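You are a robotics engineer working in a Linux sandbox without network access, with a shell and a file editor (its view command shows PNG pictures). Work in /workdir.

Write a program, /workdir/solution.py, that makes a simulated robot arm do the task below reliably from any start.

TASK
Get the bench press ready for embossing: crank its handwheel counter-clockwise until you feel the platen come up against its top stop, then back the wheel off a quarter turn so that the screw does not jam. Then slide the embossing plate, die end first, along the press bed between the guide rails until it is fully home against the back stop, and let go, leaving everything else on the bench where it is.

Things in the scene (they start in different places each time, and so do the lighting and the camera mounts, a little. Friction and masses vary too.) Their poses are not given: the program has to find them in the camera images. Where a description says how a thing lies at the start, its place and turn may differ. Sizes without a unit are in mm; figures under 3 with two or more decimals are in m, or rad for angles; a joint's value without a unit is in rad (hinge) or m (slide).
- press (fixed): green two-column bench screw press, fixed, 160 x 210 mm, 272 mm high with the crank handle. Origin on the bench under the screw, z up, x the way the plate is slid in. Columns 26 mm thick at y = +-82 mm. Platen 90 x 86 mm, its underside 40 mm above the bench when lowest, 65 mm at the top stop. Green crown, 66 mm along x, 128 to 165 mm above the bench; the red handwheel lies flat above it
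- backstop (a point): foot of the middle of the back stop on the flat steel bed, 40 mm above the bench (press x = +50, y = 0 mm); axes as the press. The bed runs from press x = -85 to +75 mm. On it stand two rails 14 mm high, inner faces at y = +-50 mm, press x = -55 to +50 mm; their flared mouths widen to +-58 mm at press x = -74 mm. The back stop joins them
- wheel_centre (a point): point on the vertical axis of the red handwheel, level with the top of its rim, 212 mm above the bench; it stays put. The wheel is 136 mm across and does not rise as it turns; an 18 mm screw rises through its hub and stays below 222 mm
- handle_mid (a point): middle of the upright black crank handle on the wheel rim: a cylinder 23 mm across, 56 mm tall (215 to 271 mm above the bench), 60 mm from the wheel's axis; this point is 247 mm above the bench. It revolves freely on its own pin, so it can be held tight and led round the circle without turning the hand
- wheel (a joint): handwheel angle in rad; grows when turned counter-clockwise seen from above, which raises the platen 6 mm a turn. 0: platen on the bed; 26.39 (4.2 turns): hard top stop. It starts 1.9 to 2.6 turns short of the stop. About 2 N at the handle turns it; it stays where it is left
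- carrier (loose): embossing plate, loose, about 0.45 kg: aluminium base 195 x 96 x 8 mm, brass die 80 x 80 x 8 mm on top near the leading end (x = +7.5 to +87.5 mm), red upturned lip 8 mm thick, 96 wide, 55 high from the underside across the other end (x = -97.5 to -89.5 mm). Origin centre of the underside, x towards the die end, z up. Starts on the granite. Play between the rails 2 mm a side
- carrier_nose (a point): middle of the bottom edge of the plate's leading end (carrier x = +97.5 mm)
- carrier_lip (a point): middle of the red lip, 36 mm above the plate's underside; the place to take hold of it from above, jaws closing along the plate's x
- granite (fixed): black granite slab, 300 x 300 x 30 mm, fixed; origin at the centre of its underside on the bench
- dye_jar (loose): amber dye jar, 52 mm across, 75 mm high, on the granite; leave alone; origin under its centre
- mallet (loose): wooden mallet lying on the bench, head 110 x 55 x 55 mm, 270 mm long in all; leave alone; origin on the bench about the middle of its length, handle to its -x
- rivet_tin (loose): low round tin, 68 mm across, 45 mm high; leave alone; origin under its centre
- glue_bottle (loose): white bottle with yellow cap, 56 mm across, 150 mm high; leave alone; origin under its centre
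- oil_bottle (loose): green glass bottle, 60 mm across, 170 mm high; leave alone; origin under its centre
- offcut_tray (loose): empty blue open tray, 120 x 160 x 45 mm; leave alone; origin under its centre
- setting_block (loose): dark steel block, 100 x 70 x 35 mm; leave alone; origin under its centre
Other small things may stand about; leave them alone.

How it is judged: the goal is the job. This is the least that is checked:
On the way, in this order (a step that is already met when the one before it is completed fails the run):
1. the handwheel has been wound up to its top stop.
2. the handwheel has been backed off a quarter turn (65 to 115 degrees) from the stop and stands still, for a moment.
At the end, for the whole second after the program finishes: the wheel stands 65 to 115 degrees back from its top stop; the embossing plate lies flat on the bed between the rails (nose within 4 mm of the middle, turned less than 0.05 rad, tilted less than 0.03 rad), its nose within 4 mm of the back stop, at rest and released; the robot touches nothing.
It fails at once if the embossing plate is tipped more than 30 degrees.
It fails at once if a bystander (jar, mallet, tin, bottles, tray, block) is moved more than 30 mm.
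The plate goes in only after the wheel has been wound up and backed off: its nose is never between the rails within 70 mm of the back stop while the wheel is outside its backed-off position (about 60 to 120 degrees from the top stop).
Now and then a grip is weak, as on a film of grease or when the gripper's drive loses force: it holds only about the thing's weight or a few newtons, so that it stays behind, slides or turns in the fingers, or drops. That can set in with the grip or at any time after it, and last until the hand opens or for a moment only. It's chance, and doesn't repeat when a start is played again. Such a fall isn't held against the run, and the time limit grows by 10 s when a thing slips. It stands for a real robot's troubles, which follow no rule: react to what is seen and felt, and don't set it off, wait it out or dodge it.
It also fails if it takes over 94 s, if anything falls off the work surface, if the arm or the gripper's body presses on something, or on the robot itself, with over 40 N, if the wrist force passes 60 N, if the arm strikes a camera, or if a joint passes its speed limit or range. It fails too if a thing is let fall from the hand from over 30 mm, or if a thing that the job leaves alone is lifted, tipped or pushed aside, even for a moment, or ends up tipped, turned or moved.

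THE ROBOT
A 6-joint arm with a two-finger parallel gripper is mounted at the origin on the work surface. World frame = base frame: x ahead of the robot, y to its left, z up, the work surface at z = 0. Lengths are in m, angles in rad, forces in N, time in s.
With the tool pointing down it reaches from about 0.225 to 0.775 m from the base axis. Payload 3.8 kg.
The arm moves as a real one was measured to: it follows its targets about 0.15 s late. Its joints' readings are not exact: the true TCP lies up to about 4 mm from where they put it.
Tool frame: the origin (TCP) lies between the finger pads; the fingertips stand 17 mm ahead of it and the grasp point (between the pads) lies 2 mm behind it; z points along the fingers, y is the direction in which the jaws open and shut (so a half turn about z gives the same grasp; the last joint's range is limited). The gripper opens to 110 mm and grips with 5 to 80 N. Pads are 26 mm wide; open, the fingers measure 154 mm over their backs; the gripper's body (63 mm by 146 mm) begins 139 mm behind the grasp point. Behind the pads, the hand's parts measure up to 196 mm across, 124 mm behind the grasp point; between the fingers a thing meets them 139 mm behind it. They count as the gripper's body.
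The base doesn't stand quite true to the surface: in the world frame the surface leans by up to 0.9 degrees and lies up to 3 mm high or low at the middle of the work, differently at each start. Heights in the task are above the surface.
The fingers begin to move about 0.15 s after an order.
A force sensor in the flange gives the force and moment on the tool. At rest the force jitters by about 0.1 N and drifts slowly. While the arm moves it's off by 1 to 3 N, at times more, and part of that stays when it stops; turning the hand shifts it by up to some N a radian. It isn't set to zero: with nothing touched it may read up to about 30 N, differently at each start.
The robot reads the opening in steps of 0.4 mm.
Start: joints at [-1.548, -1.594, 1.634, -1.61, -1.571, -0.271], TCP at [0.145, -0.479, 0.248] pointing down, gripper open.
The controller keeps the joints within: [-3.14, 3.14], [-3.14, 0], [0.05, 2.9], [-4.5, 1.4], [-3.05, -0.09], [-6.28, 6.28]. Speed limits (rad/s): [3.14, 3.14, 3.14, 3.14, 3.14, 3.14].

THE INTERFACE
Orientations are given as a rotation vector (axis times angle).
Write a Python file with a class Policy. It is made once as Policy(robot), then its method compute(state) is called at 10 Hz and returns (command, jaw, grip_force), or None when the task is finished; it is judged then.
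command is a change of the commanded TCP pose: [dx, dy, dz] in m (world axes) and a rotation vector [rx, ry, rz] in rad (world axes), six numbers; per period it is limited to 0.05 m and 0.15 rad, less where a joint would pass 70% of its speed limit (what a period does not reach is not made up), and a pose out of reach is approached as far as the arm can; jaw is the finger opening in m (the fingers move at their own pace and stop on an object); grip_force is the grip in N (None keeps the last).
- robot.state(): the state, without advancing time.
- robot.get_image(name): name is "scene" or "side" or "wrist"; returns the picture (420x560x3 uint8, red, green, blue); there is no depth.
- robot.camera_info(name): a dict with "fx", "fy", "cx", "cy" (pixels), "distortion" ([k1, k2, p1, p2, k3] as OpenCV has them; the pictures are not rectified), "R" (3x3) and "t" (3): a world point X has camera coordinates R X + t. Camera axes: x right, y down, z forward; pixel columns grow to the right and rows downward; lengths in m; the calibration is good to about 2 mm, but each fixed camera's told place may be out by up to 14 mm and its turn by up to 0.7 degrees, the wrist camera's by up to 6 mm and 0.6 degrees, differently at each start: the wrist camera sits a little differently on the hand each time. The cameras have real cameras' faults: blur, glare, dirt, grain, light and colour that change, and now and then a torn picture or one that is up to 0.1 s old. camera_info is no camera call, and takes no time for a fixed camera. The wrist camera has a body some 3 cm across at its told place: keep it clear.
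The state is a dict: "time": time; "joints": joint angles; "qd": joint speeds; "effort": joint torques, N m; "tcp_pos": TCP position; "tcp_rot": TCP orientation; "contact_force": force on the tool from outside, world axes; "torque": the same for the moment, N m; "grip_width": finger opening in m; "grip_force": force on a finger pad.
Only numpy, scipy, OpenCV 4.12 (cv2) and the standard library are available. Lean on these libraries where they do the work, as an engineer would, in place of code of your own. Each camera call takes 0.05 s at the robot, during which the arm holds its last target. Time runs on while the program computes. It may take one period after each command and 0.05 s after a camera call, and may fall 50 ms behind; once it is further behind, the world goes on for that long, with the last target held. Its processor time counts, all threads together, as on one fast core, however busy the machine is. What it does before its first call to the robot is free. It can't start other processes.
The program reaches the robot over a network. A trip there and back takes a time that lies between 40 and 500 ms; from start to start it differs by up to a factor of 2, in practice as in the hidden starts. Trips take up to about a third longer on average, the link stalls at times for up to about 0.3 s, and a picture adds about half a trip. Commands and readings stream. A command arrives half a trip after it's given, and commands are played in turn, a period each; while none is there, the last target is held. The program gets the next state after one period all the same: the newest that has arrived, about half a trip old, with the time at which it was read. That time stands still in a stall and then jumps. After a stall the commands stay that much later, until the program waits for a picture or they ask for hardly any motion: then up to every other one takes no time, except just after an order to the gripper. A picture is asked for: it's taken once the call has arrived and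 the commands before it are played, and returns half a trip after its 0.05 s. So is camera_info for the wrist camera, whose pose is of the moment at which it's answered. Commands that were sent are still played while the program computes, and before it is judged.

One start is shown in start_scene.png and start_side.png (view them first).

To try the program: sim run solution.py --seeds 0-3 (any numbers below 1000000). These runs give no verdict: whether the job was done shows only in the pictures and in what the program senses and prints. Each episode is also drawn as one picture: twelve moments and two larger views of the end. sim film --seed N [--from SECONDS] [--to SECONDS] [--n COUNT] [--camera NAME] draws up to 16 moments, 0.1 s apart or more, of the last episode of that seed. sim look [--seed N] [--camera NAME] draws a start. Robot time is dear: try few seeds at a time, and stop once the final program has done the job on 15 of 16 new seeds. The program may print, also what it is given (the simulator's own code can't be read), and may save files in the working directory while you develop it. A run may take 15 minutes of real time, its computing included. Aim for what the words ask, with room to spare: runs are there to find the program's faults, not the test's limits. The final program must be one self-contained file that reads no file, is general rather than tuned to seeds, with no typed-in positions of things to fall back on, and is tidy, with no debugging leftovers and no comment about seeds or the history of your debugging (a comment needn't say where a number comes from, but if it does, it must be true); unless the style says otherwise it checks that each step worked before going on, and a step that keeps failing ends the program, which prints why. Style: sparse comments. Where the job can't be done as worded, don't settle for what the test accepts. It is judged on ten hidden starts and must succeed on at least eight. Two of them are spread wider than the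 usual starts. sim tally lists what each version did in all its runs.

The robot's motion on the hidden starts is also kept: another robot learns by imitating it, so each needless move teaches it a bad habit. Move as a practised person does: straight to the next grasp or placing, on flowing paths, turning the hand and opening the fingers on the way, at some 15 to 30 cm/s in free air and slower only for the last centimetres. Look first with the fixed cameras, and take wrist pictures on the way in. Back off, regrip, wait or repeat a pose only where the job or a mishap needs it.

View /workdir/start_scene.png

View /workdir/start_side.png

```bash
cd /workdir; ls -la; sim --help; sim run --help; sim look --help; sim film --help; nproc; python3 -V
```

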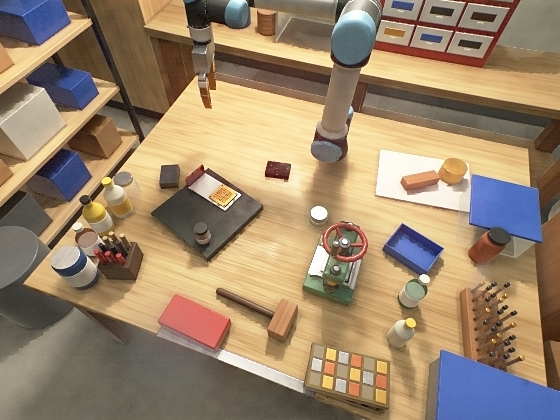

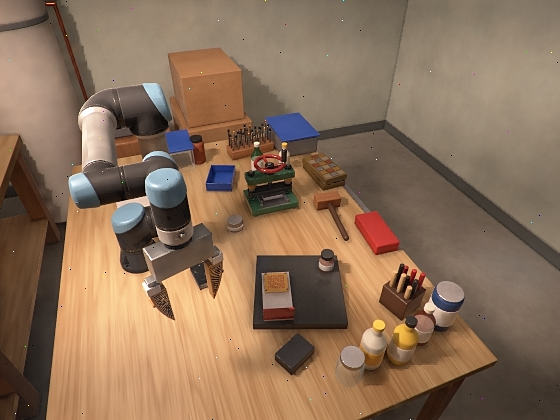

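```text
total 720
drwxr-xr-x  3 agent agent   4096 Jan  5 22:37 .
drwxr-xr-x 23 root  root    4096 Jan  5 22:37 ..
drwxr-xr-x  2 agent agent   4096 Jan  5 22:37 pics
-rw-r--r--  1 agent agent 398638 Jan  1  1970 start_scene.png
-rw-r--r--  1 agent agent 323433 Jan  1  1970 start_side.png
usage: sim [-h] {run,look,film,tally} ...

positional arguments:
  {run,look,film,tally}

options:
  -h, --help            show this help message and exit
usage: sim run [-h] [--seeds SEEDS] [--film] program

positional arguments:
  program

options:
  -h, --help     show this help message and exit
  --seeds SEEDS
  --film
usage: sim look [-h] [--seed SEED] [--camera CAMERA]

options:
  -h, --help       show this help message and exit
  --seed SEED
  --camera CAMERA
usage: sim film [-h] [--seed SEED] [--from START] [--to STOP] [--n N]
                [--camera CAMERA]

options:
  -h, --help       show this help message and exit
  --seed SEED
  --from START
  --to STOP
  --n N
  --camera CAMERA
4
Python 3.13.15
```

```bash
cd /workdir; sim look --seed 1; sim look --seed 2 --camera wrist; sim look --seed 3 --camera side; ls -la pics; sim tally; python3 -c "import cv2,scipy,numpy;print(cv2.__version__,scipy.__version__,numpy.__version__)"; python3 -c "import matplotlib"
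```

```text
picture: /workdir/pics/look_1.png
picture: /workdir/pics/look_2.png
picture: /workdir/pics/look_3.png
total 916
drwxr-xr-x 2 agent agent   4096 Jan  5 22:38 .
drwxr-xr-x 3 agent agent   4096 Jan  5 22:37 ..
-rw-r--r-- 1 agent agent 348626 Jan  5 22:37 look_1.png
-rw-r--r-- 1 agent agent 210247 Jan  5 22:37 look_2.png
-rw-r--r-- 1 agent agent 361709 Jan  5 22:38 look_3.png
no runs yet
4.12.0 1.16.1 2.3.5
Traceback (most recent call last):
  File "<string>", line 1, in <module>
    import matplotlib
ModuleNotFoundError: No module named 'matplotlib'
```

View /workdir/pics/look_1.png

View /workdir/pics/look_2.png

View /workdir/pics/look_3.png

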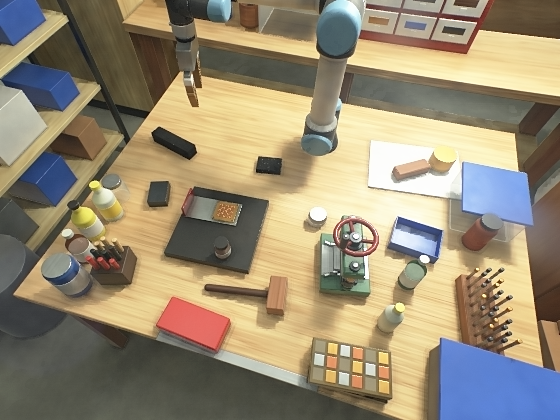

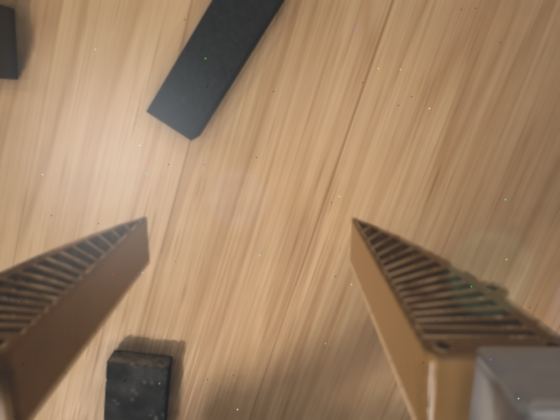

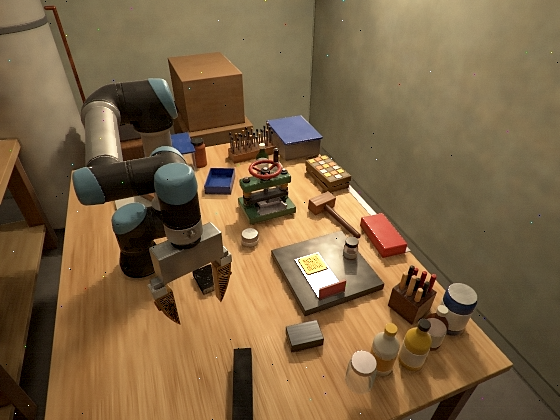

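```bash
cd /workdir; mkdir -p data; cat > probe0.py <<'E'
import numpy as np, pickle, os, time
class Policy:
    def __init__(s, robot): s.r=robot
    def compute(s, st):
        d={'state':st}
        for n in ('scene','side','wrist'):
            d[n]=[s.r.get_image(n) for _ in range(2 if n!='wrist' else 1)]; d[n+'_info']=s.r.camera_info(n)
            print(n, s.r.state()['time'])
        k=len([f for f in os.listdir('/workdir/data') if f.startswith('s0_')])
        fn='/workdir/data/s0_%d.pkl'%(int(abs(d['scene_info']['t'][0])*1e7)%100000)
        pickle.dump(d,open(fn,'wb')); print(fn)
        if k==0: print(st); print({n:d[n+'_info'] for n in ('scene','side','wrist')})
        return None
E
time sim run probe0.py --seeds 0-3; ls data pics
```

```text
seed 0: ran (2.06 s)
  peaks (forces smoothed over 0.04 s; joint_speed as a share of its limit): {'wrist_N': 0.02, 'joint_speed': 0.0}
  printed:
    scene 0.25
    side 0.5333
    wrist 0.7333
    /workdir/data/s0_51258.pkl
seed 1: ran (2.09 s)
  peaks (forces smoothed over 0.04 s; joint_speed as a share of its limit): {'wrist_N': 0.02, 'joint_speed': 0.0}
  printed:
    scene 0.2583
    side 0.55
    wrist 0.7583
    /workdir/data/s0_33375.pkl
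    {'time': 0.0, 'joints': array([-1.5483  , -1.594296,  1.6338  , -1.610304, -1.5708  , -0.271296]), 'qd': array([-0.00067855,  0.00076121, -0.00274543,  0.00010646,  0.00240848,
            0.00153131]), 'effort': array([ 3.10784643e-01, -2.33491678e+01, -2.45833801e+01, -2.83256014e+00,
            2.43087370e-02,  4.08772477e-03]), 'tcp_pos': array([ 0.14480067, -0.4785728 ,  0.24810148]), 'tcp_rot': array([-1.87236758e+00, -2.52266526e+00,  8.09675203e-06]), 'contact_force': array([ 1.54852208, -9.97312756, -4.51076542]), 'torque': array([-1.14451304e-01, -4.24703344e-05, -2.00023697e-02]), 'grip_force': 0.0, 'grip_width': 0.110376}
    {'scene': {'fx': 353.84999999999997, 'fy': 353.84999999999997, 'cx': 271.45, 'cy': 213.17499999999998, 'distortion': array([0.0579, 0.    , 0.    , 0.    , 0.    ]), 'R': array([[-0.28754933,  0.95769348,  0.01177174],
           [ 0.78607869,  0.24300774, -0.5683551 ],
           [-0.5471706 , -0.15417662, -0.82269916]]), 't': array([ 0.21333758, -0.32184854,  1.56042016])}, 'side': {'fx': 378.0991666666667, 'fy': 377.6208333333334, 'cx': 283.57166666666666, 'cy': 209.75083333333333, 'distortion': array([-0.0562 ,  0.06441,  0.0006 ,  0.00081, -0.02084]), 'R': array([[ 0.92722812, -0.37281348, -0.0354701 ],
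           [-0.26005548, -0.57283043, -0.77732647],
           [ 0.26947944,  0.72998315, -0.62809667]]), 't': array([-0.52567664,  0.21031691,  1.40249015])}, 'wrist': {'fx': 431.69875, 'fy': 431.69875, 'cx': 276.805, 'cy': 189.98749999999998, 'distortion': array([0., 0., 0., 0., 0.]), 'R': array([[-9.56923137e-01, -2.90341137e-01,  3.67573296e-04],
           [-2.82682858e-01,  9.31969901e-01,  2.26985695e-01],
           [-6.62458519e-02,  2.17103956e-01, -9.73898023e-01]]), 't': array([-0.01613244,  0.4575633 ,  0.57144355])}}
seed 2: ran (2.08 s)
  peaks (forces smoothed over 0.04 s; joint_speed as a share of its limit): {'wrist_N': 0.04, 'joint_speed': 0.0}
  printed:
    scene 0.2583
    side 0.5417
    wrist 0.75
    /workdir/data/s0_23491.pkl
seed 3: ran (1.93 s)
  peaks (forces smoothed over 0.04 s; joint_speed as a share of its limit): {'wrist_N': 0.02, 'joint_speed': 0.0}
  printed:
    scene 0.2167
    side 0.45
    wrist 0.6167
    /workdir/data/s0_84543.pkl
4 run
data:
s0_23491.pkl
s0_33375.pkl
s0_51258.pkl
s0_84543.pkl

pics:
look_1.png
look_2.png
look_3.png

real	0m5.257s
user	0m0.026s
sys	0m0.004s
```

```bash
cd /workdir; mv data/s0_51258.pkl data/start0.pkl; mv data/s0_33375.pkl data/start1.pkl; mv data/s0_23491.pkl data/start2.pkl; mv data/s0_84543.pkl data/start3.pkl
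sed -i '/if k==0/d' probe0.py
sim run probe0.py --seeds 4-23 > out.txt; awk '/^seed/{s=$2; sub(":","",s)} /s0_/{system("mv " $1 " data/start" s ".pkl")}' out.txt; grep -E "wrist [0-9]" out.txt | tr '\n' ' '; ls data
cat > lib.py <<'E'
import numpy as np, cv2, pickle
from scipy.spatial.transform import Rotation as Rot
def load(i): return pickle.load(open(f'/workdir/data/start{i}.pkl','rb'))
def proj(c,X):
    K=np.array([[c['fx'],0,c['cx']],[0,c['fy'],c['cy']],[0,0,1]])
    return cv2.projectPoints(np.array(X,float).reshape(-1,3),cv2.Rodrigues(c['R'])[0],c['t'],K,c['distortion'])[0][:,0]
def mont(ims,n):
    while len(ims)%n: ims.append(ims[0]*0)
    return np.vstack([np.hstack(ims[i:i+n]) for i in range(0,len(ims),n)])
def save(f,im): cv2.imwrite(f,im[...,::-1])
E
cat > m.py <<'E'
from lib import *
for n,(x,y) in (('scene',(130,130)),('side',(130,100))):
    save(f'pics/m_{n}.png',mont([load(i)[n][0][y:y+240,x:x+320] for i in range(24)],5))
d=load(1);s=d['state'];c=d['wrist_info']
Rt=Rot.from_rotvec(s['tcp_rot']).as_matrix()
print(Rt, Rt.T@(-c['R'].T@c['t']-s['tcp_pos']), Rt.T@c['R'].T)
for i in range(6):
  d=load(i);s=d['state'];c=d['wrist_info'];Rt=Rot.from_rotvec(s['tcp_rot']).as_matrix()
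  print([ (-d[n+'_info']['R'].T@d[n+'_info']['t']).round(3) for n in('scene','side')],Rt.T@(-c['R'].T@c['t']-s['tcp_pos']),Rot.from_matrix(Rt.T@c['R'].T).as_rotvec(),c['fx'],s['tcp_pos'])
E
python3 m.py
```

View /workdir/pics/m_scene.png

View /workdir/pics/m_side.png

```text
    wrist 0.75     wrist 0.7417     wrist 0.8417     wrist 0.7     wrist 0.6167     wrist 0.825     wrist 0.75     wrist 0.6583     wrist 0.7833     wrist 0.775     wrist 0.575     wrist 0.6167     wrist 0.575     wrist 0.6333     wrist 0.8167     wrist 0.6083     wrist 0.5917     wrist 0.7167     wrist 0.6167     wrist 0.75 start0.pkl
start1.pkl
start10.pkl
start11.pkl
start12.pkl
start13.pkl
start14.pkl
start15.pkl
start16.pkl
start17.pkl
start18.pkl
start19.pkl
start2.pkl
start20.pkl
start21.pkl
start22.pkl
start23.pkl
start3.pkl
start4.pkl
start5.pkl
start6.pkl
start7.pkl
start8.pkl
start9.pkl
[[-2.89584134e-01  9.57152563e-01 -3.58964901e-06]
 [ 9.57152563e-01  2.89584134e-01 -3.75490232e-06]
 [-2.55450898e-06 -4.52320189e-06 -1.00000000e+00]] [-0.07534335 -0.01552112 -0.20457161] [[-7.91006370e-04  9.73897270e-01  2.26987844e-01]
 [-9.99999621e-01 -6.87951584e-04 -5.33120625e-04]
 [-3.63048075e-04 -2.26988180e-01  9.73897446e-01]]
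[array([1.149, 0.123, 1.157]), array([ 0.152, -1.122,  0.999])] [-0.0753511  -0.01551756 -0.2045755 ] [-0.17941442  0.1801301  -1.56403199] 431.69875 [ 0.14479463 -0.47856148  0.24809426]
[array([1.168, 0.114, 1.098]), array([ 0.164, -1.099,  1.026])] [-0.07534335 -0.01552112 -0.20457161] [-0.17943599  0.18014582 -1.56405493] 431.69875 [ 0.14480067 -0.4785728   0.24810148]
[array([1.162, 0.133, 1.134]), array([ 0.147, -1.102,  1.031])] [-0.07534082 -0.01553549 -0.20458648] [-0.17942     0.18011997 -1.56404506] 431.69875 [ 0.14480809 -0.47856145  0.24809438]
[array([1.15 , 0.127, 1.14 ]), array([ 0.116, -1.086,  0.997])] [-0.07534012 -0.01553027 -0.20456949] [-0.17942359  0.18016757 -1.56403976] 431.69875 [ 0.14481419 -0.47857089  0.24810148]
[array([1.174, 0.157, 1.135]), array([ 0.176, -1.127,  1.044])] [-0.07534847 -0.01552216 -0.20458095] [-0.17941265  0.18013277 -1.56405563] 431.69875 [ 0.14480049 -0.47856484  0.24809438]
[array([1.159, 0.111, 1.137]), array([ 0.13 , -1.117,  1.016])] [-0.07533854 -0.01553262 -0.20456525] [-0.17945488  0.18016633 -1.56401686] 431.69875 [ 0.14481037 -0.47857385  0.24810846]
```

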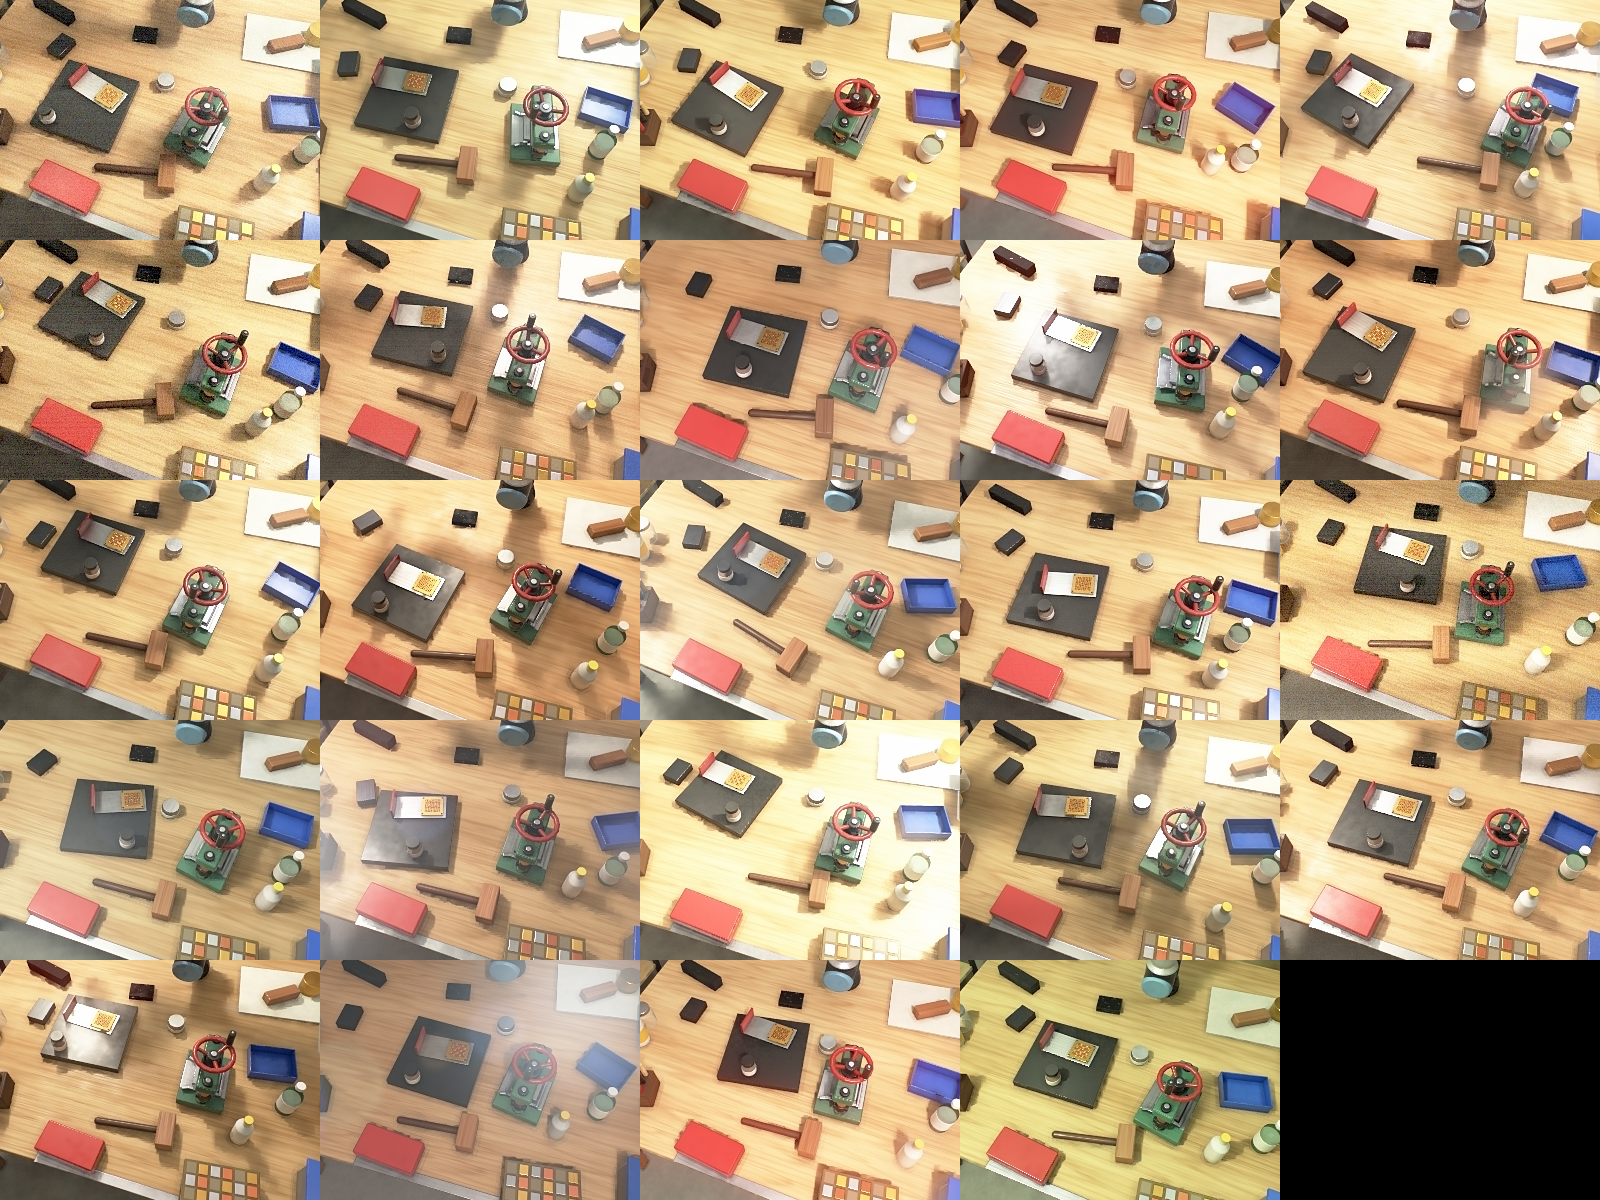

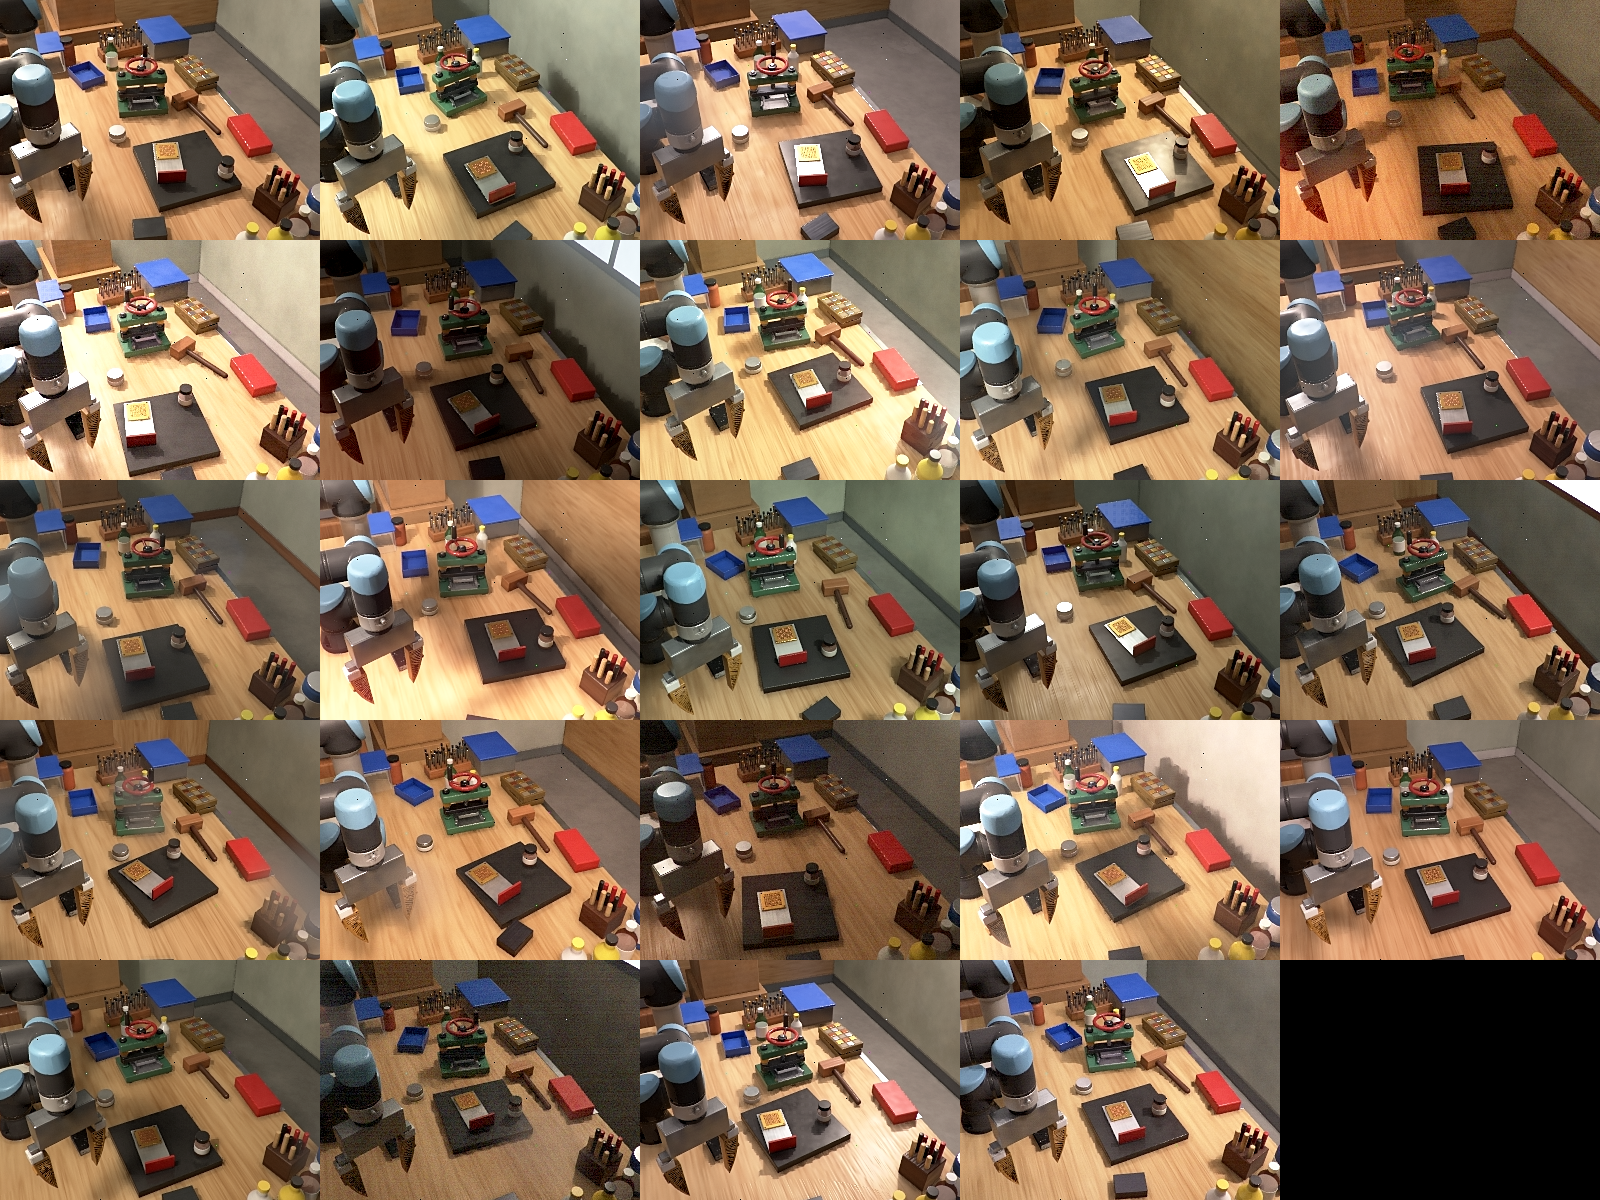

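```bash
cd /workdir; cat >> lib.py <<'E'
def ortho(im,c,z,x0=0.1,x1=0.85,y0=-0.6,y1=0.55,res=0.003):
    X,Y=np.meshgrid(np.arange(x0,x1,res),np.arange(y0,y1,res),indexing='ij')
    uv=proj(c,np.stack([X,Y,X*0+z],-1)).astype(np.float32).reshape(*X.shape,2)
    return cv2.remap(im,uv,None,cv2.INTER_LINEAR)
E
cat > m.py <<'E'
from lib import *
save('pics/a.png',mont([cv2.resize(load(i)['wrist'][0],None,fx=.7,fy=.7) for i in range(16)],4))
save('pics/b.png',mont([ortho(load(i)[n][0],load(i)[n+'_info'],.038) for i in (0,3,4,5,8,17,20,21) for n in ('scene','side')],4))
E
python3 m.py
```

View /workdir/pics/a.png

View /workdir/pics/b.png

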